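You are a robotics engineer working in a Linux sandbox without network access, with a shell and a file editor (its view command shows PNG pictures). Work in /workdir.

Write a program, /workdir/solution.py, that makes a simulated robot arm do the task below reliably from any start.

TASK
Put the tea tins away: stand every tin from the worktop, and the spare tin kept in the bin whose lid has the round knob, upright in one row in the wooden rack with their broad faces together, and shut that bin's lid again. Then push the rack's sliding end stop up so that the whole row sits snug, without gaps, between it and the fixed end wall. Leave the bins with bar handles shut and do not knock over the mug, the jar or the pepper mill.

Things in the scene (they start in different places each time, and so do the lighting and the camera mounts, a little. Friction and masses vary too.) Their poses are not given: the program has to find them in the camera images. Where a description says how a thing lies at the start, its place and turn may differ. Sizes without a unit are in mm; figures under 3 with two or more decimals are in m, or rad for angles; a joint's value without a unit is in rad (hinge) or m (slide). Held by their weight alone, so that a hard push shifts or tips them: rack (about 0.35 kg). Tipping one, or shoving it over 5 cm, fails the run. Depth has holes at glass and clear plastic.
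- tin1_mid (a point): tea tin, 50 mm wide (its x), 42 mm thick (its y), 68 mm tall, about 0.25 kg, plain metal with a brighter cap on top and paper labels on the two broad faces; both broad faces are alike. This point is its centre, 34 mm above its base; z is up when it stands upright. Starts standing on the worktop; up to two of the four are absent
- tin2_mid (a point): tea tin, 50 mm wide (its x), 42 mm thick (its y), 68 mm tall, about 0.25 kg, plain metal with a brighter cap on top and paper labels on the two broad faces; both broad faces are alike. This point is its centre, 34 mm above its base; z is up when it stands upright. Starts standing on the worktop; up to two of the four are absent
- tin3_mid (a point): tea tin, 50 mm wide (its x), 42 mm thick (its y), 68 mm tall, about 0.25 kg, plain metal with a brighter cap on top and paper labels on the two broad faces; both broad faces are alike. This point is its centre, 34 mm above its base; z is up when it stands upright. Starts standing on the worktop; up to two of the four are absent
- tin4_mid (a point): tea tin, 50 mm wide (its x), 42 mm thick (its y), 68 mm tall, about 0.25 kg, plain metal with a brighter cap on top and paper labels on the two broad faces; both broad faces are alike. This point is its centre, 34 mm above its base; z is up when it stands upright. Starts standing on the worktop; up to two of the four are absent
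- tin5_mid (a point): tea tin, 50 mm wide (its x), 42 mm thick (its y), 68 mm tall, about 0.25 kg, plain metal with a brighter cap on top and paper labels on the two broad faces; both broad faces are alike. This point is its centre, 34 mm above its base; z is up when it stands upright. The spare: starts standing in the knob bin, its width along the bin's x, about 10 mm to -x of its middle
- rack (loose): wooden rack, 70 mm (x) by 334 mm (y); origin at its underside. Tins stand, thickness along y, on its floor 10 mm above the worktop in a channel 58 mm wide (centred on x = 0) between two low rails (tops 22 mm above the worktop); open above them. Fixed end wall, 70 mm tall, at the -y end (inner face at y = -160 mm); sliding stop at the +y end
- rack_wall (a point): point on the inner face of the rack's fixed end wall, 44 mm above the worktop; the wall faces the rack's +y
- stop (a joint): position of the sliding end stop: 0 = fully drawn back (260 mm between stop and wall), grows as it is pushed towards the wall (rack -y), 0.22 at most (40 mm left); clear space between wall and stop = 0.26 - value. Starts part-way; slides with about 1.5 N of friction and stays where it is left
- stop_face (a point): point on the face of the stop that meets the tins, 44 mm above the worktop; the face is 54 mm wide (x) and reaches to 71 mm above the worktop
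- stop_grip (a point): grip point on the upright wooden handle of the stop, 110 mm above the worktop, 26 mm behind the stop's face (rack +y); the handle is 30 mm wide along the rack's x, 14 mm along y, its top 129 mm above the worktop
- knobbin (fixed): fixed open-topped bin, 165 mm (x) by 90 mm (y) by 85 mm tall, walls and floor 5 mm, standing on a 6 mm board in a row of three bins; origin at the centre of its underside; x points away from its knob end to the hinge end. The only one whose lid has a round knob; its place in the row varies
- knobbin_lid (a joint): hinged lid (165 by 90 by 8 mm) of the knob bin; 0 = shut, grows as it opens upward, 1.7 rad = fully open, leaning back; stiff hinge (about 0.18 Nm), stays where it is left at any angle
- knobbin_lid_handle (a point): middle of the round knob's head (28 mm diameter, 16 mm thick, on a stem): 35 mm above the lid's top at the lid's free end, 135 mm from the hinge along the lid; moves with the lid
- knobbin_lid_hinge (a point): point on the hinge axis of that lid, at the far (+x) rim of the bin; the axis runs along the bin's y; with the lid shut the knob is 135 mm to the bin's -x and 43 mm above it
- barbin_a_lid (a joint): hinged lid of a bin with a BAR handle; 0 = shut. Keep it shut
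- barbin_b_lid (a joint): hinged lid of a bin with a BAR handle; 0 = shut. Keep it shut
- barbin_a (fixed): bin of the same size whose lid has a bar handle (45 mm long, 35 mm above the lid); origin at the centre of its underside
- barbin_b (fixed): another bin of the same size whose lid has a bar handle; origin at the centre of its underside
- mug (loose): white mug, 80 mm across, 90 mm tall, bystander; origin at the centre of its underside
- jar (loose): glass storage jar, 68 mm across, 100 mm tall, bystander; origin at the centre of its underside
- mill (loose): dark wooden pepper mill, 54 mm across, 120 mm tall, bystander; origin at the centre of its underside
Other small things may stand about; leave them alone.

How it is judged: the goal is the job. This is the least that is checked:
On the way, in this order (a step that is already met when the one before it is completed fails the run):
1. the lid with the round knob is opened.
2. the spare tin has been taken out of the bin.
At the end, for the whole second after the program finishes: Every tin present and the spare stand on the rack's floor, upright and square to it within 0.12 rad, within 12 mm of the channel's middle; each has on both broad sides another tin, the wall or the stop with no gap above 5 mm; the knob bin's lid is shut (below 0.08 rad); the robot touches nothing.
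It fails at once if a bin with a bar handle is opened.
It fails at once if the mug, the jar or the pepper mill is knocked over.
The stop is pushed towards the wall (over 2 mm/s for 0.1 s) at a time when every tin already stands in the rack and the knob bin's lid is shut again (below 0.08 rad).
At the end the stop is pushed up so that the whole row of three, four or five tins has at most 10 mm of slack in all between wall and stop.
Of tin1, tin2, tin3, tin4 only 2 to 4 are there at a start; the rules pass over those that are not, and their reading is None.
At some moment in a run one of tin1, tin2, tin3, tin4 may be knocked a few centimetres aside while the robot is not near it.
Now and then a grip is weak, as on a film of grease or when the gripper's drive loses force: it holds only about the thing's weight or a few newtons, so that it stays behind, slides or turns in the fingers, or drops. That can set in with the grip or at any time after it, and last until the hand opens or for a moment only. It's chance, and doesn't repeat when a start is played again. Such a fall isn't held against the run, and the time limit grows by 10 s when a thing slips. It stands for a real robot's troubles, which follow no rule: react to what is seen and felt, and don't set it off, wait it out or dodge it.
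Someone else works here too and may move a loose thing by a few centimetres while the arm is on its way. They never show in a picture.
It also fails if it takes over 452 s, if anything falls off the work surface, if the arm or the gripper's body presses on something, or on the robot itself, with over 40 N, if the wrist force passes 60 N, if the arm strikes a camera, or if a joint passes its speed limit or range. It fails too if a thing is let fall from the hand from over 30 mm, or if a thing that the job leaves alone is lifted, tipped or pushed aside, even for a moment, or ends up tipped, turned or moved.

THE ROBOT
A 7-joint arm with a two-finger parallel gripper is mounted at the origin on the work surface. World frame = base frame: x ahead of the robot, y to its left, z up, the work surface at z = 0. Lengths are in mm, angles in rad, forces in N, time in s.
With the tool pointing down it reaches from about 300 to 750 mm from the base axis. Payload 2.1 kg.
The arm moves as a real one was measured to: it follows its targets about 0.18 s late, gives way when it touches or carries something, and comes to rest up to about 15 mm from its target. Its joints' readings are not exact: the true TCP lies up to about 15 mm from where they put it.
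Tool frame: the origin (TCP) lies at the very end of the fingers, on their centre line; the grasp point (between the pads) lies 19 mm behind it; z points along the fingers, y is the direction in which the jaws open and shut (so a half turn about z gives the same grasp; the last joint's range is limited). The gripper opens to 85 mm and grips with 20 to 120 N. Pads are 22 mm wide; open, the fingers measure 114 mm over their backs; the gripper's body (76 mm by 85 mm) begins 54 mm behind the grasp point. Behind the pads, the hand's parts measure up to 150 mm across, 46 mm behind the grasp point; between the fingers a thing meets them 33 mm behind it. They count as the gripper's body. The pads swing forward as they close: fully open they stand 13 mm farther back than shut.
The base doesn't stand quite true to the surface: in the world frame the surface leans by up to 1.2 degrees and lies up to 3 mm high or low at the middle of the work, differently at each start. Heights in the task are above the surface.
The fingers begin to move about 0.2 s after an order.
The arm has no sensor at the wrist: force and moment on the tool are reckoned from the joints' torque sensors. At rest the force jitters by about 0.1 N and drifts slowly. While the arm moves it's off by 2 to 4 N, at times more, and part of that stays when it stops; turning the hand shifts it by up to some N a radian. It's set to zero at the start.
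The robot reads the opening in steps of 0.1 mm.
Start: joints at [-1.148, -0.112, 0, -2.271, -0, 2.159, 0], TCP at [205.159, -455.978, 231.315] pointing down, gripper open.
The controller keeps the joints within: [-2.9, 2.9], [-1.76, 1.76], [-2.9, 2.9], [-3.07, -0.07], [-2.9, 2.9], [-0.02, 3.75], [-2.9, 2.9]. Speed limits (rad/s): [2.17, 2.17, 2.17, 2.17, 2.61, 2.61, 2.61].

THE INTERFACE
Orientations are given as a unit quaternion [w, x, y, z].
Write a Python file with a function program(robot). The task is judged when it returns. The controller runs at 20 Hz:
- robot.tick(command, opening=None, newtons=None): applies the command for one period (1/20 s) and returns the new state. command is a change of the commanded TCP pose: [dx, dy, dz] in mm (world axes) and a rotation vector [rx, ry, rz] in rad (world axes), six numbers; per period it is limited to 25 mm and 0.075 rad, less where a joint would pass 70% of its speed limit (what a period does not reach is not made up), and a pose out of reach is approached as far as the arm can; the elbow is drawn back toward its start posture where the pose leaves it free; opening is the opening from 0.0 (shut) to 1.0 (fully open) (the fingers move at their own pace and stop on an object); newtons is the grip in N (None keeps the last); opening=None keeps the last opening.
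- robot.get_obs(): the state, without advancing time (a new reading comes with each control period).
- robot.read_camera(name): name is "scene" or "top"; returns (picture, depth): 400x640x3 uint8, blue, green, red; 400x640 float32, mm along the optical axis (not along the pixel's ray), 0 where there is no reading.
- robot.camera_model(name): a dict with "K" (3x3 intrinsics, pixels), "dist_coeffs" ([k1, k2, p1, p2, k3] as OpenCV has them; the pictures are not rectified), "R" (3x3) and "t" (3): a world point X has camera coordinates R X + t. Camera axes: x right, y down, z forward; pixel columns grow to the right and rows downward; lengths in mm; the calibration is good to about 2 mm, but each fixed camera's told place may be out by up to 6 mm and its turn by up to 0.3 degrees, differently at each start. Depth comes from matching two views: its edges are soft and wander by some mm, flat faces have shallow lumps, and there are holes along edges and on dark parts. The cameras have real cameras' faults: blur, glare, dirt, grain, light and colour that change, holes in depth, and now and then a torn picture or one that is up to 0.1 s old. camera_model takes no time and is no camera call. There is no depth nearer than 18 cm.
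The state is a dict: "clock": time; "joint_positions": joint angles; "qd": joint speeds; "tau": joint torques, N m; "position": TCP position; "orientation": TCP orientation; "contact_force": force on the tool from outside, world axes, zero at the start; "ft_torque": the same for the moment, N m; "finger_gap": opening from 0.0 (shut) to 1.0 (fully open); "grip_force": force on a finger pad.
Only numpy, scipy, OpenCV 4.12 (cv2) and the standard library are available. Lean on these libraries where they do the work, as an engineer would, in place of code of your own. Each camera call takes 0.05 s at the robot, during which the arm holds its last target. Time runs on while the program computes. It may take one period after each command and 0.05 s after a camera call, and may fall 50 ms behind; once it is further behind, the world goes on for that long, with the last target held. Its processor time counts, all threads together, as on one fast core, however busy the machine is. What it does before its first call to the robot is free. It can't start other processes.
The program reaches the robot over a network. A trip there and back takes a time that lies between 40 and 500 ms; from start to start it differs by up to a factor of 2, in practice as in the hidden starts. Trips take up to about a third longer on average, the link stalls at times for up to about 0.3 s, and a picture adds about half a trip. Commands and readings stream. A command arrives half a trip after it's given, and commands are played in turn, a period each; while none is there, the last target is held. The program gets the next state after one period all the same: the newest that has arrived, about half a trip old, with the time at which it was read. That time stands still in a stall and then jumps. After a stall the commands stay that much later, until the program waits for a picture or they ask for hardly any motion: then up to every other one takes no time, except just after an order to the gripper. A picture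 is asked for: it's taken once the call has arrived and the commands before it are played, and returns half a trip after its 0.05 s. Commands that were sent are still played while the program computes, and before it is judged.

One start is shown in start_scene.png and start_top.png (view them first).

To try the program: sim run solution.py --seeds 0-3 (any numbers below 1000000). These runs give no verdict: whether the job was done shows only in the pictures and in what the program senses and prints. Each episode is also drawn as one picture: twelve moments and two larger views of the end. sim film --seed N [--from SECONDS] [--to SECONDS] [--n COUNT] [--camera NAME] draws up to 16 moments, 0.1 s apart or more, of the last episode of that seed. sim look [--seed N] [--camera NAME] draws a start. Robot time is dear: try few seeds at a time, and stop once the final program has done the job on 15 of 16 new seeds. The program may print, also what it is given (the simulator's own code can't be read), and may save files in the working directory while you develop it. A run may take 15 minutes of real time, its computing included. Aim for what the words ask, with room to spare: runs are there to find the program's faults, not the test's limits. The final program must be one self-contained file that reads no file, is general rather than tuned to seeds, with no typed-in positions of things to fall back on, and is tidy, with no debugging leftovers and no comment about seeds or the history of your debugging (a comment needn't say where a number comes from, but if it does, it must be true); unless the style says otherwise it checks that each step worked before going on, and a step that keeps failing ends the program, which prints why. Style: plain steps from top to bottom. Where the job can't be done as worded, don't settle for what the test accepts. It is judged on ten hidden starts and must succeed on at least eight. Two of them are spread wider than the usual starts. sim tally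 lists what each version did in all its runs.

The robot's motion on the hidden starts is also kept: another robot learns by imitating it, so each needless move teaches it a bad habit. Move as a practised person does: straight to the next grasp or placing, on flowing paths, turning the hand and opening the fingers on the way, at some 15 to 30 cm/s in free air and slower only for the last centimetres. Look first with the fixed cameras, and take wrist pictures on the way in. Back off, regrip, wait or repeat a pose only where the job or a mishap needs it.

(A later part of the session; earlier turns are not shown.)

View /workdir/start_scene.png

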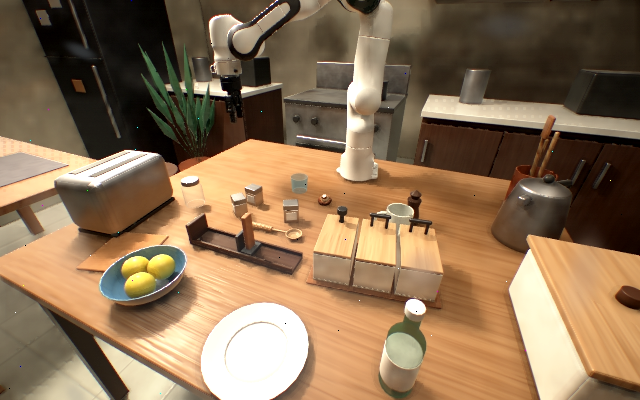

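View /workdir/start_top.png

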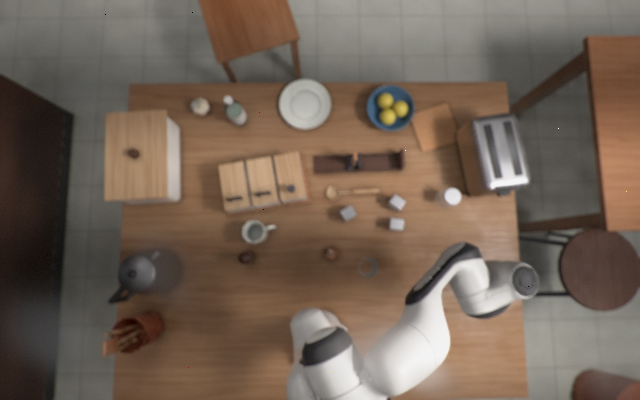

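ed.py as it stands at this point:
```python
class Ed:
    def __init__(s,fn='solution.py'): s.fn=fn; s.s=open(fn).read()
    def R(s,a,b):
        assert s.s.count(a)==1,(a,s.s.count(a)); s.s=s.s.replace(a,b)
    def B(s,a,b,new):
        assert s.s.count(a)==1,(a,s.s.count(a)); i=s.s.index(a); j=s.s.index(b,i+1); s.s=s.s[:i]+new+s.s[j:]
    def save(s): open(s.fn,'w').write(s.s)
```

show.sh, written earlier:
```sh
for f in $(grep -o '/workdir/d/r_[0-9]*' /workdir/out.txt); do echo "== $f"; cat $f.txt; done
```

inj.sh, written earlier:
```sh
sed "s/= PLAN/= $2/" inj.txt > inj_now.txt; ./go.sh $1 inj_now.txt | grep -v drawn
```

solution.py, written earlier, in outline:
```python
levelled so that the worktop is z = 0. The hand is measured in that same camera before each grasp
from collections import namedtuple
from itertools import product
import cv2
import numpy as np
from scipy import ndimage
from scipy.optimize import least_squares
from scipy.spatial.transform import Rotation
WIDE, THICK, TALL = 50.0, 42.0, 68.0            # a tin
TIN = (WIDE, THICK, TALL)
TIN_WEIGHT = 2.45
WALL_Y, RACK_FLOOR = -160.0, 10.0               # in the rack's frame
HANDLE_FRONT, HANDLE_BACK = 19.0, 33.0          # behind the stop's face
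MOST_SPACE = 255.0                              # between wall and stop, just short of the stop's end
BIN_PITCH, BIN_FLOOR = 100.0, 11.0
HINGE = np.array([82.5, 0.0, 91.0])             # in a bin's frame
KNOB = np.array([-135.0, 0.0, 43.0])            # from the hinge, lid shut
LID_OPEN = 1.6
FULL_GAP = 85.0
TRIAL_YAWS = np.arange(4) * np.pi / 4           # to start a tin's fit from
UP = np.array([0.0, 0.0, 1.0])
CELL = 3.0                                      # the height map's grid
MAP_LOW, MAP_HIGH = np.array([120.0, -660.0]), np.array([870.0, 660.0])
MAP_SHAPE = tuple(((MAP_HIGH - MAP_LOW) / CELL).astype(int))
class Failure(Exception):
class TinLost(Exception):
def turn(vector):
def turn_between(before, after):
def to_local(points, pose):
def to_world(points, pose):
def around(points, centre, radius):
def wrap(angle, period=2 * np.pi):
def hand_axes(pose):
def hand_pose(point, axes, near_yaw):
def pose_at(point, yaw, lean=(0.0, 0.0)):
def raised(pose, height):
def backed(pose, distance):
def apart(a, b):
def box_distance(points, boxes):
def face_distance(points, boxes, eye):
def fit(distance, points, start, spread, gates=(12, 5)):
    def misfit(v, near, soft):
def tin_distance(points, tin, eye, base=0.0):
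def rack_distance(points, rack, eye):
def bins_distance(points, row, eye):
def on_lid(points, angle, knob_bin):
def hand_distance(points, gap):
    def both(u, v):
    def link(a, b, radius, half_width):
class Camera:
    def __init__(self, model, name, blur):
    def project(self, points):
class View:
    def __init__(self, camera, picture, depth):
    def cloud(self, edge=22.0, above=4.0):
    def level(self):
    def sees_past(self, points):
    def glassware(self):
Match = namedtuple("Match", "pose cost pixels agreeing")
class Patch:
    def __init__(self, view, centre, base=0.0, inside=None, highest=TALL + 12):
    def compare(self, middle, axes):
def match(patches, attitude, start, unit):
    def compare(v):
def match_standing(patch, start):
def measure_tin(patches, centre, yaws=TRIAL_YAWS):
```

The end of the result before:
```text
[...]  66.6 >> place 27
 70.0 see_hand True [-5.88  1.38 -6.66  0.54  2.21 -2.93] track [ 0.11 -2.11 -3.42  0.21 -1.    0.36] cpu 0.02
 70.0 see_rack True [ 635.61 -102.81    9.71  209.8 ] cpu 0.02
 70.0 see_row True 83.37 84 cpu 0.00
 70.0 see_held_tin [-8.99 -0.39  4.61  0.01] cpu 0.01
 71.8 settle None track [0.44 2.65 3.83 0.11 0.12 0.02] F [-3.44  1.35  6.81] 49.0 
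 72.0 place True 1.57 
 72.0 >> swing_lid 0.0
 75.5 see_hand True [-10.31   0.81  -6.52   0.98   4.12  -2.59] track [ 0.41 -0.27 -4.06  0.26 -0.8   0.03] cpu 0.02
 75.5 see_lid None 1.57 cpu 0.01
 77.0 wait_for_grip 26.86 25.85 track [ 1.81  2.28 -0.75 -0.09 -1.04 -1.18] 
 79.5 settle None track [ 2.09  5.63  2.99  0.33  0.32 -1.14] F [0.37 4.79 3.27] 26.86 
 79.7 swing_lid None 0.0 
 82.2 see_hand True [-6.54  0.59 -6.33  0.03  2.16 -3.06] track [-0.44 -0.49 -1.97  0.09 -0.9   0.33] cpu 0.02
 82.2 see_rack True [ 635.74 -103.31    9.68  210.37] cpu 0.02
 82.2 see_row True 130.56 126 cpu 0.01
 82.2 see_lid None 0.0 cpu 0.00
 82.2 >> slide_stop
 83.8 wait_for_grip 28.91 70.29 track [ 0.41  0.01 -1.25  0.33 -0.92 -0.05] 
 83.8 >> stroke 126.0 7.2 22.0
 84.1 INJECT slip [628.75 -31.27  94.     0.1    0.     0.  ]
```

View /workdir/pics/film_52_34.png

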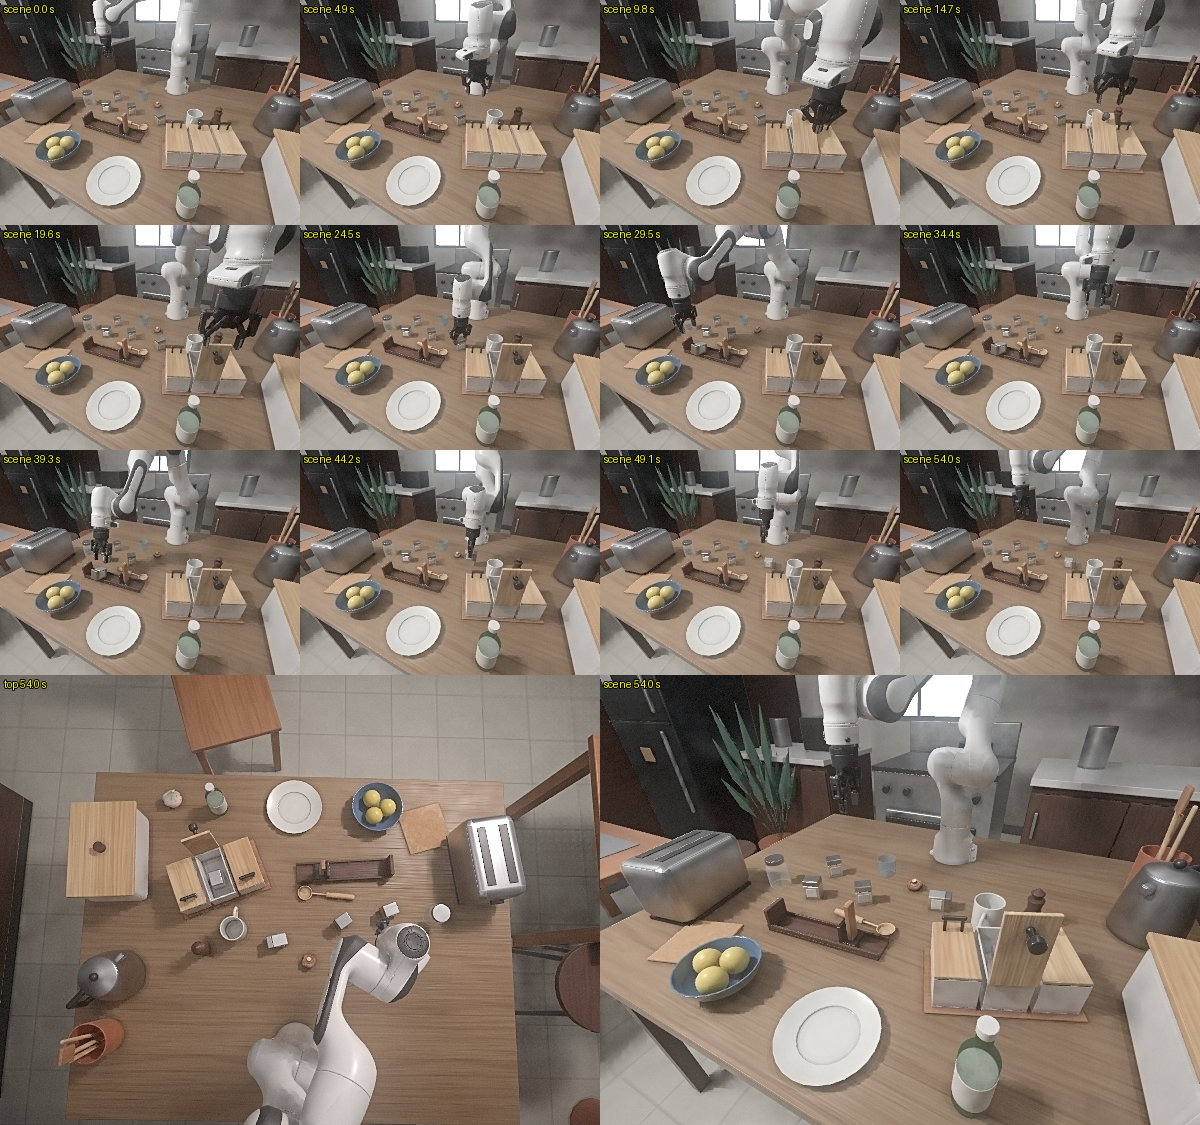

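```bash
cd /workdir && python3 - <<'E'
import pickle,numpy as np
from solution import *
np.set_printoptions(precision=2,suppress=True,linewidth=220)
L=pickle.load(open('d/r_2692822140.pkl','rb'));T=L['ticks'];t=np.array([x[2]['clock'] for x in T])
for s in np.arange(26,40,.5):
    k=np.searchsorted(t,s);print(s,T[k-8][6],np.array(T[k][2]['joint_positions']),'%.2f'%elbow_bend(T[k-8][0]),T[k-8][0],(T[k][1]-T[k-8][0])[:3].round())
E
```

```text
26.0 [ 0.19 -0.5   0.27 -2.56  0.14  2.07  0.64] [ 0.26 -0.48  0.25 -2.55  0.11  2.08  0.69] 2.07 [357.66 179.74 243.99  -1.93   0.    -0.  ] [-21.  15.   8.]
26.5 [ 0.19 -0.5   0.27 -2.56  0.14  2.07  0.64] [ 0.26 -0.48  0.25 -2.55  0.11  2.08  0.69] 2.07 [357.66 179.74 243.99  -1.93   0.    -0.  ] [-21.  15.   8.]
27.0 [ 0.27 -0.49  0.24 -2.54  0.13  2.06  0.67] [ 0.26 -0.48  0.25 -2.55  0.11  2.08  0.69] 2.07 [336.47 196.64 252.14  -1.87  -0.01   0.02] [ 0. -2. -0.]
27.5 [ 0.19 -0.27  0.08 -2.39  0.05  2.03  0.46] [ 0.24 -0.4   0.13 -2.5   0.07  2.07  0.59] 1.99 [386.2  130.72 240.98  -1.84   0.     0.09] [-17.  22.   6.]
28.0 [ 0.08  0.04 -0.07 -2.08  0.02  1.92  0.17] [ 0.13 -0.11 -0.05 -2.24  0.03  2.    0.29] 1.73 [469.09  20.86 222.39  -1.8    0.02   0.19] [-14.  24.   3.]
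28.5 [-0.06  0.4  -0.12 -1.63  0.04  1.73 -0.05] [-0.    0.24 -0.12 -1.84  0.03  1.84  0.04] 1.33 [546.88 -82.24 204.94  -1.76   0.04   0.29] [-10.  18.   3.]
29.0 [-0.17  0.72 -0.12 -1.14  0.04  1.51 -0.16] [-0.12  0.56 -0.13 -1.39  0.03  1.63 -0.1 ] 0.91 [ 601.47 -154.6   192.7    -1.74    0.06    0.36] [-5. 10.  2.]
29.5 [-0.26  1.21 -0.09 -0.3   0.03  1.17 -0.21] [-0.21  0.88 -0.12 -0.89  0.03  1.39 -0.17] 0.50 [ 634.56 -198.45  185.28   -1.72    0.07    0.41] [-4.  7. -4.]
30.0 [-0.33  1.76 -0.08  0.69  0.01  0.63 -0.24] [-0.25  1.06 -0.11 -0.55  0.03  1.21 -0.2 ] 0.00 [ 650.7  -219.85  180.2    -1.71    0.07    0.43] [-17.  12.   6.]
30.5 [-0.3   1.65 -0.06  0.45  0.02  0.79 -0.17] [-0.28  1.31 -0.11 -0.27  0.03  1.16 -0.21] 0.00 [ 654.52 -224.91  126.48   -1.71    0.07    0.43] [-13.  17.  -3.]
31.0 [-0.3   1.65 -0.06  0.45  0.02  0.79 -0.17] [-0.28  1.31 -0.11 -0.27  0.03  1.16 -0.21] 0.00 [ 654.52 -224.91  126.48   -1.71    0.07    0.43] [-13.  17.  -3.]
31.5 [-3.6  -3.5   2.47 12.33 -7.05 -4.92 10.41] [-0.28  1.31 -0.11 -0.27  0.03  1.16 -0.21] 0.00 [ 654.52 -224.91  110.8    -1.71    0.07    0.43] [-13.  17.  13.]
32.0 [-0.27  1.12 -0.11 -0.68  0.01  1.36 -0.24] [-0.29  1.35 -0.11 -0.2   0.03  1.1  -0.21] 0.23 [ 647.64 -221.08   93.53   -1.71    0.07    0.43] [-20.  15.  26.]
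32.5 [-0.25  0.97 -0.1  -1.07 -0.01  1.64 -0.22] [-0.3   1.44 -0.11 -0.14  0.03  1.12 -0.21] 0.54 [ 625.63 -220.19   48.37   -1.71    0.07    0.43] [-3.  8. 32.]
33.0 [-0.26  0.99 -0.09 -1.06 -0.02  1.65 -0.21] [-0.3   1.47 -0.11 -0.13  0.02  1.15 -0.21] 0.56 [ 623.1  -219.77   42.9    -1.71    0.07    0.43] [ 3.  4. 19.]
33.5 [-0.27  0.98 -0.08 -1.06 -0.03  1.64 -0.21] [-0.3   1.47 -0.11 -0.13  0.02  1.15 -0.21] 0.56 [ 623.1  -219.77   43.04   -1.71    0.07    0.43] [ 3.  4. 19.]
34.0 [-0.28  0.94 -0.07 -0.96 -0.05  1.5  -0.24] [-0.3   1.41 -0.11 -0.15  0.02  1.15 -0.22] 0.57 [ 623.1  -219.77   95.39   -1.71    0.07    0.43] [12. -0.  1.]
34.5 [-0.28  0.84 -0.05 -1.01 -0.05  1.44 -0.26] [-0.29  1.17 -0.09 -0.4  -0.01  1.17 -0.23] 0.58 [ 620.65 -215.39  155.07   -1.69    0.08    0.42] [15. -6. 13.]
35.0 [-0.35  0.49  0.05 -1.54  0.06  1.71 -0.52] [-0.31  0.79  0.01 -0.85 -0.02  1.48 -0.36] 0.99 [ 593.83 -167.41  174.67   -1.47    0.19    0.31] [ 82. -44.  89.]
35.5 [-0.42  0.21  0.12 -1.93  0.28  1.93 -0.95] [-0.39  0.44  0.1  -1.39  0.14  1.72 -0.7 ] 1.41 [554.08 -96.3  193.    -1.15   0.34   0.14] [ 86. -45.  92.]
36.0 [-0.41  0.    0.16 -2.31  0.64  2.13 -1.57] [-0.43  0.18  0.17 -2.01  0.43  1.98 -1.23] 1.83 [507.57 -13.08 182.91  -0.77   0.53  -0.06] [ 35. -24.  18.]
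36.5 [-0.33 -0.07  0.15 -2.58  1.13  2.24 -2.32] [-0.39 -0.03  0.19 -2.41  0.88  2.15 -1.95] 2.21 [460.61  70.94 156.34  -0.38   0.71  -0.26] [ 24. -16.  22.]
37.0 [-0.29  0.13  0.15 -2.55  1.31  2.38 -2.54] [-0.32  0.04  0.19 -2.54  1.15  2.36 -2.31] 2.22 [457.5   76.5   86.95  -0.36   0.72  -0.27] [17. -7. 25.]
37.5 [-0.26  0.18  0.13 -2.54  1.35  2.4  -2.59] [-0.3   0.11  0.17 -2.54  1.21  2.4  -2.39] 2.21 [457.5   76.5   67.66  -0.36   0.72  -0.27] [12. -8. 16.]
38.0 [-0.25  0.27  0.12 -2.51  1.42  2.42 -2.68] [-0.3   0.22  0.17 -2.51  1.29  2.44 -2.5 ] 2.19 [457.5   76.5   32.85  -0.36   0.72  -0.27] [10. -8. 13.]
38.5 [-0.23  0.27  0.1  -2.52  1.42  2.42 -2.69] [-0.3   0.23  0.17 -2.51  1.29  2.45 -2.51] 2.19 [457.5   76.5   32.    -0.36   0.72  -0.27] [10. -9.  9.]
39.0 [-0.22  0.25  0.09 -2.53  1.41  2.41 -2.66] [-0.29  0.23  0.17 -2.51  1.29  2.45 -2.51] 2.19 [457.31  75.98  32.57  -0.36   0.72  -0.27] [10. -8.  9.]
39.5 [-0.24  0.01  0.04 -2.63  1.18  2.36 -2.45] [-0.31  0.12  0.1  -2.54  1.2   2.37 -2.45] 2.23 [444.96  42.97  74.81  -0.36   0.69  -0.26] [19. -3.  2.]
```

```bash
cd /workdir && python3 - <<'E'
from ed import Ed
e=Ed()
e.B('''        self.joints = np.array(self.state["joint_positions"], float)
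        if np.linalg.norm((self.pose()''','''    def tick(''','''        return view

    def take_stock(self):
        """With the hand at rest and free: if the controller has cut commands short, go on from where the hand is."""
        self.joints = np.array(self.state["joint_positions"], float)
        pose = self.pose()
        shift, twist = (pose - self.goal)[:3], turn_between(hand_axes(self.goal), hand_axes(pose))
        astray = np.linalg.norm(shift) > 9 or np.linalg.norm(twist) > 0.05
        if astray and np.linalg.norm(self.state["contact_force"]) < 8 and np.abs(self.state["qd"]).max() < 0.1:
            self.sent, self.goal = (self.sent[0] + shift, turn(twist) @ self.sent[1]), pose

''')
e.R('''            if self.see_hand():
                self.note''','''            if self.see_hand():
                self.arm.take_stock()
                self.note''')
e.R("arm.can_reach([raised(pose, 130), pose]):\n                    yield","arm.can_reach([raised(backed(pose, 75), 70), pose]):\n                    yield")
e.R("elbow_bend(pose) < 0.3","elbow_bend(pose) < 0.4")
e.R("    def at_handle(self, space, z=94.0):\n","    def at_handle(self, space, z=108.0):\n        \"\"\"The hand high on the stop's handle, so that it cannot wedge in the fingers should they slip down it.\"\"\"\n")
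e.R("way = [(raised(handle, 50), STEADY), (raised(handle, 10), STEADY)","way = [(raised(handle, 36), STEADY), (raised(handle, 10), STEADY)")
e.R("arm.shut(70)","arm.shut(45)")
e.R("press, snug = 22.0,","press, snug = 16.0,")
e.R("if press > 30:","if press > 20:")
e.R("press = 36.0","press = 28.0")
e.R("self.arm.move([(raised(self.arm.goal, 62), STEADY)])","self.arm.move([(raised(self.arm.goal, 48), STEADY)])")
e.save()
E
sh inj.sh 34-35 "['near',None,None,None,None,None,None,None,None,None,None,'handle']" | cut -c1-170 ; sh show.sh | cut -c1-150 | grep -v "see_tin_a\|see_row\|see_held\|pick Gr"
```

```text
seed 34: ran (158.68 s, 5.91 s of it while the program computed)
  peaks (forces smoothed over 0.04 s; joint_speed as a share of its limit): {'wrist_N': 16.71, 'joint_speed': 0.66}
  printed:
    /workdir/d/r_2713162154.pkl
    Setback: a tin went astray
    Setback: a tin went astray
    Setback: a tin went astray
    Setback: a tin went astray
    Setback: the stop's handle got away
    Setback: a tin had to be set down on the way
    Setback: the stop's handle got away
    Setback: the row has 29 mm of slack
    Done: 5 tins stand in the rack with 1.3 mm of slack.
seed 35: ran (104.4 s, 4.62 s of it while the program computed)
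  peaks (forces smoothed over 0.04 s; joint_speed as a share of its limit): {'wrist_N': 16.5, 'joint_speed': 0.65}; upsets: ['tin2 was moved 22 mm at 3.5 s']
  printed:
    /workdir/d/r_2713163862.pkl
    Setback: a tin went astray
    Setback: a tin went astray
    Setback: a tin went astray
    Setback: the stop's handle got away
    Setback: the row has 73 mm of slack
    Done: 3 tins stand in the rack with 0.4 mm of slack.
2 run
== /workdir/d/r_2713162154
  1.2 see_rack True [ 598.7  -150.68    6.89  207.78] cpu 0.02
  1.2 see_hand True [10.04  1.55 -1.63 -0.11 -1.74 -0.25] track [ 0.  0.  0. -0. -0.  0.] cpu 0.03
  1.2 survey None [ 598.7  -150.68    0.07  207.78] [560.44 279.46   0.38] [array([ 313.07, -339.5 ,    2.36,    0.  ,    0.  ,    0.  ]), array([ 417
  1.2 >> swing_lid 1.6
  5.9 see_hand True [-9.53  0.77 -2.4   0.5   3.63 -1.63] track [ 0.78  2.53 -3.72  0.37  0.16  0.51] cpu 0.04
  5.9 see_lid None 0.01 cpu 0.00
  7.7 wait_for_grip 26.96 25.58 track [ 1.5   0.58 -2.15  0.18 -0.34 -0.15] 
 10.2 settle None track [-1.33 -3.31  2.92 -0.14 -1.4   0.24] F [ 0.33 -0.96  1.88] 26.96 
 10.5 swing_lid None 1.58 
 10.5 >> pick [434.06  40.71   2.52   0.     0.     0.  ]
 14.6 see_hand True [-6.72  1.21 -1.36  0.21  3.06 -2.05] track [-0.38 -2.59 -1.81  0.34 -0.57  0.12] cpu 0.02
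 14.6 see_rack True [ 598.78 -150.43    6.77  207.01] cpu 0.02
 16.5 wait_for_grip 48.9 62.13 track [ 0.06 -0.12 -2.27  0.44 -0.51 -0.02] 
 16.5 >> place 34
 17.9 INJECT slip [ 545.35 -166.72  137.73   -3.32    0.      0.  ]
 19.6 see_hand True [ 1.74  5.7  -5.67  0.75  0.5  -2.24] track [ 0.84  0.24  2.53  0.23 -0.52  0.23] cpu 0.03
 19.6 see_rack True [ 599.48 -150.99    8.68  207.41] cpu 0.02
 20.0 >> recover [ 553.61 -183.09  140.17   -3.29   -0.02   -0.  ]
 21.3 see_hand True [ 0.32  6.26 -5.76  0.94  1.38 -1.92] track [ 1.1   2.88  0.46  0.16  0.8  -0.47] cpu 0.02
 21.3 see_rack True [ 599.48 -151.38    8.67  207.88] cpu 0.02
 24.6 see_hand True [-6.38 -2.3  -3.9   0.31  3.6  -1.93] track [ 0.1  -1.66 -0.59  1.4  -0.93 -0.81] cpu 0.02
 24.6 see_rack True [ 599.36 -150.52    8.61  206.72] cpu 0.02
 25.3 >> find_stray [ 553.61 -183.09  140.17   -3.29   -0.02   -0.  ]
 25.3 find_stray (array([ 624.46, -227.55,   43.58]), array([[-0.34,  0.11, -0.93],
       [-0.02,  0.99,  0.12],
       [ 0.94,  0.06, -0.33]])) 1.58 
 25.3 INJECT cap right True
 25.3 >> stand_up [ 624.46 -227.55   43.58] [[-0.34  0.11 -0.93]
 [-0.02  0.99  0.12]
 [ 0.94  0.06 -0.33]] [ 0.93 -0.12  0.33]
 30.1 see_hand True [-2.5   6.66 -3.42  2.33  2.62 -1.33] track [ 2.92 -0.17 -2.34 -0.14 -0.11  0.37] cpu 0.02
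 31.9 wait_for_grip 41.11 59.11 track [ 0.56  1.41 -1.03  0.13  0.1  -0.42] 
 36.7 settle None track [-2.06 -0.11 -1.68 -0.17  0.29  0.27] F [-2.56  0.38  4.57] 40.7 
 38.4 >> recover [436.5   97.5   23.    -3.45  -0.    -0.  ]
 39.6 see_hand True [-6.06  0.73 -2.45  0.05  2.35 -2.01] track [-2.47 -1.59  1.86  0.3  -0.64 -0.2 ] cpu 0.02
 39.6 see_rack True [ 599.77 -151.17    8.68  207.26] cpu 0.02
 42.1 see_hand True [ 3.2   9.4  -1.63  2.22  1.16 -2.14] track [-2.59 -1.11  0.09  0.22 -0.56 -0.05] cpu 0.02
 42.1 see_rack True [ 599.75 -150.77    8.7   206.81] cpu 0.02
 42.9 >> find_stray [436.5   97.5   23.    -3.45  -0.    -0.  ]
 42.9 find_stray (array([430.56,  92.53,  24.22]), array([[-0.04,  0.94,  0.34],
       [-0.03, -0.34,  0.94],
       [ 1.  ,  0.03,  0.04]])) 1.58 
 42.9 INJECT cap right True
 42.9 >> stand_up [430.56  92.53  24.22] [[-0.04  0.94  0.34]
 [-0.03 -0.34  0.94]
 [ 1.    0.03  0.04]] [-0.34 -0.94 -0.04]
 46.8 see_hand True [-0.96  4.06  1.89  1.72  2.67 -1.84] track [-2.46  0.76 -7.55  0.29 -0.91  2.32] cpu 0.02
 48.6 wait_for_grip 41.11 60.03 track [-2.66  1.11 -4.65  0.89 -0.87  1.94] 
 54.7 settle None track [-1.26  1.12  3.44  1.03 -0.37  0.83] F [-0.5   3.26  5.74] 41.11 
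 56.8 >> recover [436.5   76.5   32.    -0.35   0.72  -0.26]
 58.1 see_hand True [-6.71  1.21 -2.08  0.18  3.15 -2.4 ] track [-1.25 -1.55  4.28 -0.2  -0.65 -0.88] cpu 0.02
 58.1 see_rack True [ 599.74 -150.73    8.9   206.72] cpu 0.02
 58.1 recover None 1.58 
 58.1 >> pick [432.29  75.31   1.19   0.     0.     0.  ]
 61.0 see_hand True [-8.08  2.57 -2.02  0.9   3.28 -2.15] track [ 0.93  0.03 -1.84 -0.1   0.23  0.19] cpu 0.03
 61.0 see_rack True [ 599.68 -151.07    8.51  207.21] cpu 0.02
 62.8 wait_for_grip 48.9 62.08 track [ 0.22  0.72 -2.24  0.03  0.32 -0.01] 
 62.8 >> place 34
 65.8 see_hand True [-1.18  5.78 -5.07  0.93  1.84 -1.71] track [-1.14 -1.06 -2.49  0.17 -0.64  0.87] cpu 0.02
 65.8 see_rack True [ 599.65 -150.81    8.67  206.34] cpu 0.03
 67.7 settle None track [ 0.98  4.11  2.81 -0.56  1.19 -0.73] F [-1.22  2.15  2.38] 48.9 
 68.0 place True 1.58 
 68.0 >> pick [ 459.25 -313.06    1.98    0.      0.      0.  ]
 70.7 see_hand True [-0.13  6.53 -3.57  1.15  2.16 -1.58] track [-2.23  1.47  0.77  0.52 -0.7   0.59] cpu 0.02
 70.7 see_rack True [ 599.92 -151.48    9.07  207.48] cpu 0.02
 72.4 wait_for_grip 48.9 63.99 track [ 0.2   0.55 -1.26  0.38 -0.56 -0.03] 
 72.4 >> place 34
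 73.9 MOVE STOPPED [ 549.75 -267.9   142.     -3.54    0.      0.  ] [-0.68  0.88 -1.04] 0.0
 74.2 >> recover [ 463.38 -310.67   74.8    -4.28   -0.     -0.01]
 75.4 see_hand True [-0.88  7.22 -4.24  2.01  2.19 -1.88] track [-0.37  2.76 -0.22  0.19  0.27  0.06] cpu 0.02
 75.4 see_rack True [ 599.86 -151.71    8.95  207.72] cpu 0.02
 75.4 recover None 1.58 
 75.4 >> pick [ 458.04 -311.18    2.03    0.      0.      0.  ]
 77.5 see_hand True [-0.5   7.92 -3.26  1.8   2.   -2.19] track [-2.05  0.37 -0.49  0.64 -0.72  0.68] cpu 0.02
 77.5 see_rack True [ 599.99 -151.86    9.11  207.51] cpu 0.02
 79.2 wait_for_grip 48.9 62.82 track [-0.35  0.67 -1.18  0.46 -0.65  0.21] 
 79.2 >> place 34
 81.9 see_hand True [-2.19  6.23 -3.42  1.77  2.45 -2.63] track [-0.01  3.33 -1.36  0.22  0.38  0.07] cpu 0.02
 81.9 see_rack True [ 599.96 -152.17    8.83  207.83] cpu 0.02
 83.7 settle None track [-1.14  1.61  2.63 -0.55  0.03  0.07] F [-1.47  1.47  2.38] 48.9 
 84.0 place True 1.58 
 84.0 >> pick [ 418.4  -154.29    2.2     0.      0.      0.  ]
 86.6 see_hand True [-3.63  3.27 -1.91  1.09  2.75 -2.18] track [-3.57 -1.78  1.68  0.74 -1.12  0.21] cpu 0.02
 86.6 see_rack True [ 599.87 -151.31    8.88  207.11] cpu 0.02
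 88.3 wait_for_grip 48.9 63.0 track [-0.81  0.13 -2.44  0.49 -0.47  0.07] 
 88.3 >> place 34
 90.8 see_hand True [-2.44  6.8  -4.49  1.65  2.18 -2.17] track [ 0.28  1.69 -2.56 -0.02  0.33  0.29] cpu 0.02
 90.8 see_rack True [ 599.95 -152.07    9.05  208.13] cpu 0.02
 92.6 settle None track [0.04 2.08 1.55 0.13 0.04 0.06] F [-0.2   2.62  0.79] 48.9 
 92.9 place True 1.58 
 92.9 >> pick [ 312.64 -338.69    2.47    0.      0.      0.  ]
 95.7 see_hand True [ 0.37  6.82 -0.74  1.71  1.98 -2.53] track [-1.44  1.55 -0.49 -0.21  0.22 -0.14] cpu 0.02
 95.7 see_rack True [ 599.76 -151.68    9.02  207.62] cpu 0.02
 97.5 wait_for_grip 48.9 63.06 track [ 0.11  1.01 -1.66  0.49 -0.4   0.25] 
 97.5 >> place 34
100.4 see_hand True [-3.27  6.92 -3.85  1.95  2.03 -2.95] track [ 0.38  3.16 -2.29  0.14  0.46  0.23] cpu 0.03
100.4 see_rack True [ 600.02 -152.59    8.96  208.1 ] cpu 0.02
102.2 settle None track [ 0.17  1.53  1.75 -0.91 -0.04  0.06] F [-1.06  0.56  2.59] 48.9 
102.5 place True 1.58 
103.2 find_spare None [array([549.97, 282.96,   0.29,  11.  ,   0.  ,   0.  ])] 
105.2 see_hand True [-3.27  6.13 -3.17  1.7   2.33 -2.91] track [-2.12  1.07  1.    0.44 -0.37  0.17] cpu 0.02
105.2 see_rack True [ 600.27 -152.3     9.01  208.46] cpu 0.02
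105.2 >> slide_stop
106.8 wait_for_grip 28.91 45.95 track [ 0.36  0.23 -1.6   0.42 -0.43  0.06] 
106.8 >> stroke 250.07 1.5 10.0
107.1 INJECT slip [593.23 -74.46 108.    -3.05   0.     0.  ]
108.3 settle None track [ -9.83   3.62 -18.05   1.01  -0.41   2.64] F [-0.66  0.01  0.7 ] 15.38 
108.3 stroke False 1.58 
108.7 slide_stop None 1.58 
108.7 >> pick [549.97 282.96   0.29  11.     0.     0.  ]
111.5 see_hand True [-9.97  4.38 -3.24  1.87  3.67 -2.75] track [-0.46  0.82 -3.5   0.16  0.25  0.26] cpu 0.02
113.0 wait_for_grip 48.9 61.88 track [ 0.61 -0.01 -0.85  0.06  0.2  -0.02] 
113.0 >> place 34
116.5 see_hand True [-3.05  5.19 -3.33  0.88  1.92 -3.29] track [ 1.36 -2.29 -2.62  0.27 -1.01  0.25] cpu 0.02
116.5 see_rack True [ 598.04 -150.83   10.53  217.86] cpu 0.18
116.5 place False 1.58 
116.5 >> set_aside
119.7 settle None track [-0.55  1.16 -0.25  0.58 -0.49  0.11] F [-0.19  0.76  1.26] 48.9 
120.0 set_aside None 1.58 
122.2 see_hand True [-4.7   6.89 -4.56  1.94  2.5  -3.33] track [ 0.13  2.02 -2.69 -0.22  1.04  0.22] cpu 0.02
122.2 see_rack True [ 598.05 -151.26   10.57  218.78] cpu 0.02
122.2 >> slide_stop
123.8 wait_for_grip 28.81 45.76 track [ 0.11  0.79 -1.54 -0.15  0.39  0.03] 
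123.8 >> stroke 249.82 1.5 10.0
125.2 settle None track [ 0.43  1.03 -1.93 -0.17  0.49  0.05] F [ 1.51 -2.37  8.45] 28.81 
125.2 stroke True 1.58 
125.6 slide_stop None 1.58 
125.6 >> pick [ 415.5  -112.5     0.11    0.      0.      0.  ]
127.8 see_hand True [-3.32  3.82 -0.17  0.74  1.91 -3.14] track [-0.68  1.52 -0.52 -0.08  0.24 -0.08] cpu 0.03
127.8 see_rack True [ 598.16 -151.29   10.47  249.68] cpu 0.02
129.6 wait_for_grip 49.0 62.12 track [ 0.06  0.93 -2.18  0.54 -0.5   0.1 ] 
129.6 >> place 34
131.9 see_hand True [-3.93  7.29 -3.99  1.71  2.27 -3.31] track [ 0.8   0.82 -2.07 -0.08  0.6   0.14] cpu 0.02
131.9 see_rack True [ 598.29 -150.67   10.51  248.72] cpu 0.02
133.7 settle None track [ 0.16  2.45  2.41  0.49 -0.78  0.26] F [-0.97  2.53  2.46] 49.0 
134.0 place True 1.58 
134.0 >> swing_lid 0.0
137.5 see_hand True [-9.64  5.59 -4.52  1.9   4.42 -2.23] track [ 0.13  0.1  -4.24  0.26 -0.59  0.14] cpu 0.03
137.5 see_lid None 1.58 cpu 0.00
139.2 wait_for_grip 26.86 25.79 track [ 1.59  2.27 -0.21  0.   -1.18 -1.27] 
141.9 settle None track [ 2.03  5.66  3.15  0.12  0.49 -1.08] F [2.02 1.88 2.05] 26.86 
142.2 swing_lid None 0.0 
145.1 see_hand True [-4.19  4.67 -3.84  0.56  2.27 -2.41] track [-0.87 -1.48 -1.39  0.   -0.92  0.28] cpu 0.03
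145.1 see_rack True [ 598.22 -151.01   10.38  249.03] cpu 0.02
145.1 see_lid None 0.01 cpu 0.00
145.1 >> slide_stop
146.6 wait_for_grip 28.91 45.73 track [ 0.59 -0.27 -1.48  0.31 -0.97 -0.04] 
146.6 >> stroke 210.0 10.0 16.0
147.0 INJECT slip [586.7  -40.46 108.     0.1    0.     0.  ]
148.4 settle None track [-11.13 -19.   -29.2   -1.25  -0.56   3.72] F [ 1.29  2.07 -1.27] 0.0 
148.4 stroke False 0.01 
148.8 slide_stop None 0.01 
150.3 see_hand True [-3.07  4.33 -3.96 -0.43  1.84 -2.69] track [-2.32 -1.5   1.08  0.7   0.16 -0.13] cpu 0.02
150.3 see_rack True [ 595.32 -152.39   12.74  239.39] cpu 0.15
151.8 see_hand True [-2.65  3.73 -2.9   0.19  1.67 -1.94] track [-0.2   0.76 -0.51  0.05 -0.04 -0.01] cpu 0.02
151.8 see_rack True [ 595.33 -152.27   12.68  238.83] cpu 0.02
151.8 see_lid None 0.0 cpu 0.00
151.8 >> slide_stop
153.4 wait_for_grip 28.91 45.72 track [ 1.14  1.24 -1.44 -0.11  0.25 -0.32] 
153.4 >> stroke 210.0 12.0 16.0
154.9 settle None track [ 0.46 -2.01 -1.83 -0.24 -0.11 -0.4 ] F [ 1.4   8.8  13.75] 28.91 
154.9 stroke True 0.0 
155.3 slide_stop None 0.0 
156.8 see_hand True [-2.72  4.18 -3.28 -0.09  1.65 -1.72] track [-2.26 -1.61  1.18  0.17  0.08 -0.16] cpu 0.02
156.8 see_rack True [ 595.45 -159.04   12.81  211.25] cpu 0.15
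== /workdir/d/r_2713163862
  0.9 see_rack True [ 637.94 -102.33   10.6   210.12] cpu 0.19
  0.9 see_hand True [ 4.15  3.14 -2.47  2.04 -0.21 -0.11] track [ 0.  0.  0. -0. -0. -0.] cpu 0.02
  0.9 survey None [ 637.94 -102.33    0.11  210.12] [536.4  297.4    0.53] [array([ 410.99, -102.  ,    1.7 ,    0.  ,    0.  ,    0.  ]), array([473.
  0.9 >> swing_lid 1.6
  5.4 see_hand True [-10.3   -2.65  -4.97   0.61   3.78  -1.05] track [ 0.6   2.43 -3.51  0.31  0.25  0.53] cpu 0.03
  5.4 see_lid None 0.0 cpu 0.01
  7.0 wait_for_grip 26.96 25.21 track [ 1.12  1.35 -2.02  0.26 -0.21 -0.14] 
  9.3 settle None track [-2.43 -3.4   2.56 -1.79 -1.11  0.64] F [-0.2   1.67  2.74] 26.96 
  9.6 swing_lid None 1.57 
  9.6 >> pick [473.49  59.26   0.94   0.     0.     0.  ]
 12.8 see_hand True [-7.21  0.87 -3.95  0.57  2.24 -1.08] track [ 0.99 -4.05 -1.28  0.64 -1.47 -0.19] cpu 0.03
 12.8 see_rack True [ 637.68 -101.75   10.77  209.82] cpu 0.02
 14.5 wait_for_grip 48.9 62.21 track [ 1.49 -0.06 -1.54  0.47 -0.6  -0.33] 
 14.5 >> place 34
 16.0 INJECT slip [ 591.48 -139.57  139.12   -2.74    0.      0.  ]
 17.3 see_hand True [-0.99  3.03 -6.43  1.16  0.28 -1.46] track [ 0.06 -1.07  2.75  0.1  -0.69  0.23] cpu 0.04
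 17.3 see_rack True [ 637.67 -102.78   11.73  209.79] cpu 0.02
 17.7 >> recover [ 636.74 -210.46  146.42   -2.95   -0.02   -0.01]
 18.7 see_hand True [-3.02  3.33 -7.83  1.29  1.36 -1.73] track [ 0.77  1.87  0.34 -0.3   0.59 -0.33] cpu 0.02
 18.7 see_rack True [ 637.45 -102.76   11.55  210.27] cpu 0.02
 21.8 see_hand True [-7.47 -3.71 -5.41 -0.07  3.07 -2.24] track [ 0.91 -1.19  0.83  1.09 -1.16 -0.85] cpu 0.03
 21.8 see_rack True [ 637.57 -102.67   11.52  210.03] cpu 0.02
 22.3 >> find_stray [ 636.74 -210.46  146.42   -2.95   -0.02   -0.01]
 22.3 find_stray (array([ 666.35, -180.82,   42.79]), array([[-0.35, -0.16, -0.92],
       [-0.07,  0.99, -0.14],
       [ 0.93,  0.02, -0.36]])) 1.57 
 22.3 INJECT cap right True
 22.3 >> stand_up [ 666.35 -180.82   42.79] [[-0.35 -0.16 -0.92]
 [-0.07  0.99 -0.14]
 [ 0.93  0.02 -0.36]] [0.92 0.14 0.36]
 26.9 see_hand True [-5.74  2.53 -6.39  1.24  2.62 -1.84] track [ 4.19 -0.22 -1.86 -0.03 -0.18  0.26] cpu 0.03
 28.4 wait_for_grip 40.8 59.82 track [ 0.61  1.38 -0.48  0.25  0.13 -0.57] 
 32.6 settle None track [-0.95  2.51 -3.11  0.73 -0.54  0.55] F [1.42 1.41 3.86] 40.8 
 34.3 >> recover [ 352.5  -196.5    23.     -2.08    0.      0.  ]
 35.3 see_hand True [-5.33  5.03 -3.61  3.02  2.43 -1.76] track [-1.2   2.87  2.45  0.08 -0.02 -0.5 ] cpu 0.02
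 35.3 see_rack True [ 637.91 -102.77   11.76  209.9 ] cpu 0.02
 37.6 see_hand True [-6.9  -2.84 -4.8   1.02  3.14 -2.05] track [-0.76  0.99 -0.55  0.17 -0.59 -0.29] cpu 0.03
 37.6 see_rack True [ 638.12 -103.35   11.82  210.78] cpu 0.02
 38.2 >> find_stray [ 352.5  -196.5    23.     -2.08    0.      0.  ]
 38.2 find_stray (array([ 351.05, -195.11,   23.64]), array([[-0.03,  0.49, -0.87],
       [-0.03,  0.87,  0.49],
       [ 1.  ,  0.04, -0.01]])) 1.57 
 38.2 INJECT cap right True
 38.2 >> stand_up [ 351.05 -195.11   23.64] [[-0.03  0.49 -0.87]
 [-0.03  0.87  0.49]
 [ 1.    0.04 -0.01]] [ 0.87 -0.49  0.01]
 41.9 see_hand True [-1.29  6.2  -1.56  0.25  1.78 -2.2 ] track [ 3.91  2.26 -1.88  0.12  0.77 -1.22] cpu 0.02
 43.5 wait_for_grip 41.21 59.91 track [ 4.16  1.05  0.91  0.29 -0.26 -1.4 ] 
 48.1 settle None track [-0.09  0.36  6.17 -0.21 -0.83 -0.49] F [-6.13  6.57  9.82] 41.21 
 50.2 >> recover [457.5   -7.5   32.    -2.63  -0.67  -0.37]
 51.3 see_hand True [-5.49 -0.22 -4.19  0.42  1.54 -2.2 ] track [-3.56  0.9   3.61  0.52 -0.36 -0.5 ] cpu 0.03
 51.3 see_rack True [ 637.98 -102.9    11.7   210.26] cpu 0.02
 51.3 recover None 1.57 
 51.3 >> pick [451.76 -20.28   1.99   0.     0.     0.  ]
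 54.0 see_hand True [-8.22  0.04 -4.5   1.18  3.16 -2.33] track [ 1.   -0.01 -1.67  0.42 -0.9   0.07] cpu 0.02
 54.0 see_rack True [ 637.99 -102.91   11.74  210.38] cpu 0.03
 55.6 wait_for_grip 48.9 61.96 track [ 0.78  0.41 -1.66  0.5  -0.76 -0.18] 
 55.6 >> place 34
 58.8 see_hand True [-5.    3.49 -7.05  1.35  2.26 -2.34] track [-1.22 -0.85 -2.23  0.15 -0.67  0.73] cpu 0.03
 58.8 see_rack True [ 637.96 -102.82   11.81  210.1 ] cpu 0.02
 60.5 settle None track [ 0.68  4.78  2.97 -0.23  1.45 -0.67] F [-1.89  0.47  1.11] 48.9 
 60.8 place True 1.57 
 60.8 >> pick [ 410.87 -102.48    1.72    0.      0.      0.  ]
 63.7 see_hand True [-6.66  1.63 -3.39  1.24  2.54 -2.61] track [-1.1  -0.19  1.34  0.23 -0.84 -0.1 ] cpu 0.02
 63.7 see_rack True [ 638.08 -102.73   12.14  209.58] cpu 0.02
 65.3 wait_for_grip 49.52 61.26 track [ 0.74  0.83 -1.75 -0.07  0.13 -0.24] 
 65.3 >> place 34
 68.2 see_hand True [-5.08  2.91 -6.1   1.15  2.03 -3.1 ] track [-0.93 -0.91 -2.3   0.37 -0.7   0.67] cpu 0.02
 68.2 see_rack True [ 638.24 -103.22   11.96  209.9 ] cpu 0.02
 69.9 settle None track [-0.91  3.44  2.32 -0.28  0.45 -0.01] F [-1.59  0.78  1.47] 49.52 
 70.2 place True 1.57 
 70.7 find_spare None [array([523.02, 292.65,   0.65,  11.  ,   0.  ,   0.  ])] 
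 70.7 >> pick [523.02 292.65   0.65  11.     0.     0.  ]
 74.1 see_hand True [-10.5   -0.83  -5.49   0.9    3.61  -3.36] track [-0.87  0.7  -3.52  0.21  0.2   0.26] cpu 0.02
 75.5 wait_for_grip 48.7 62.06 track [ 2.14  0.55 -0.74  0.06  0.2  -0.17] 
 75.5 >> place 27
 78.9 see_hand True [-5.9   1.57 -6.71  0.58  2.33 -3.47] track [ 0.23 -2.16 -3.44  0.21 -1.03  0.34] cpu 0.02
 78.9 see_rack True [ 638.19 -103.58   12.    210.33] cpu 0.02
 80.7 settle None track [ 0.28  3.06  2.78 -0.57  1.11 -0.36] F [-2.35 -0.35  4.48] 48.7 
 81.0 place True 1.57 
 81.0 >> swing_lid 0.0
 84.3 see_hand True [-9.93  0.99 -6.81  1.14  3.98 -2.83] track [ 0.3  -0.21 -3.97  0.24 -0.73  0.05] cpu 0.02
 84.3 see_lid None 1.57 cpu 0.01
 85.9 wait_for_grip 26.86 25.73 track [ 1.5   2.1  -0.23 -0.05 -1.06 -1.23] 
 88.3 settle None track [ 1.81  5.43  3.4   0.3   0.28 -1.09] F [-2.08  4.71  4.03] 26.86 
 88.7 swing_lid None 0.0 
 91.1 see_hand True [-6.63  0.25 -6.   -0.36  2.32 -2.97] track [-0.46 -0.5  -2.01  0.09 -0.88  0.33] cpu 0.02
 91.1 see_rack True [ 638.17 -103.58   12.28  210.46] cpu 0.02
 91.1 see_lid None 0.0 cpu 0.00
 91.1 >> slide_stop
 92.6 wait_for_grip 28.91 46.34 track [ 0.39  0.02 -1.24  0.29 -0.93 -0.05] 
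 92.6 >> stroke 126.0 7.2 16.0
 92.9 INJECT slip [629.29 -31.65 108.     0.12   0.     0.  ]
 94.0 MOVE STOPPED [ 639.15 -111.52  108.      0.12    0.      0.  ] [0.19 5.12 1.46] 10.35427400468384
 94.6 settle None track [ -9.9  -13.53 -30.29  -0.79  -0.77   2.61] F [1.14 4.18 0.55] 0.0 
 94.6 stroke False 0.0 
 95.0 slide_stop None 0.0 
 96.3 see_hand True [-4.83  2.64 -5.13  0.93  1.95 -2.48] track [-2.46 -0.53  1.14  0.56 -0.03 -0.07] cpu 0.02
 96.3 see_rack True [ 634.46 -104.6    14.24  198.64] cpu 0.18
 97.8 see_hand True [-4.44  0.75 -4.5  -0.18  1.59 -2.92] track [-0.68  1.44  0.14  0.02  0.07 -0.06] cpu 0.02
 97.8 see_rack True [ 634.4  -104.95   14.04  198.75] cpu 0.02
 97.8 see_lid None 0.0 cpu 0.01
 97.8 >> slide_stop
 99.2 wait_for_grip 28.91 45.77 track [ 0.97  0.93 -1.13  0.18 -0.83 -0.25] 
 99.2 >> stroke 126.0 9.2 16.0
101.0 settle None track [ 0.09 -3.02 -1.57  0.07 -1.17 -0.21] F [ 0.23 12.43 14.57] 28.91 
101.0 stroke True 0.0 
101.4 slide_stop None 0.0 
102.8 see_hand True [-4.5   1.97 -5.57  0.39  1.66 -2.56] track [-2.64 -2.07  1.31  0.08 -1.05  0.11] cpu 0.02
102.8 see_rack True [ 634.11 -107.79   14.61  126.43] cpu 0.02
```

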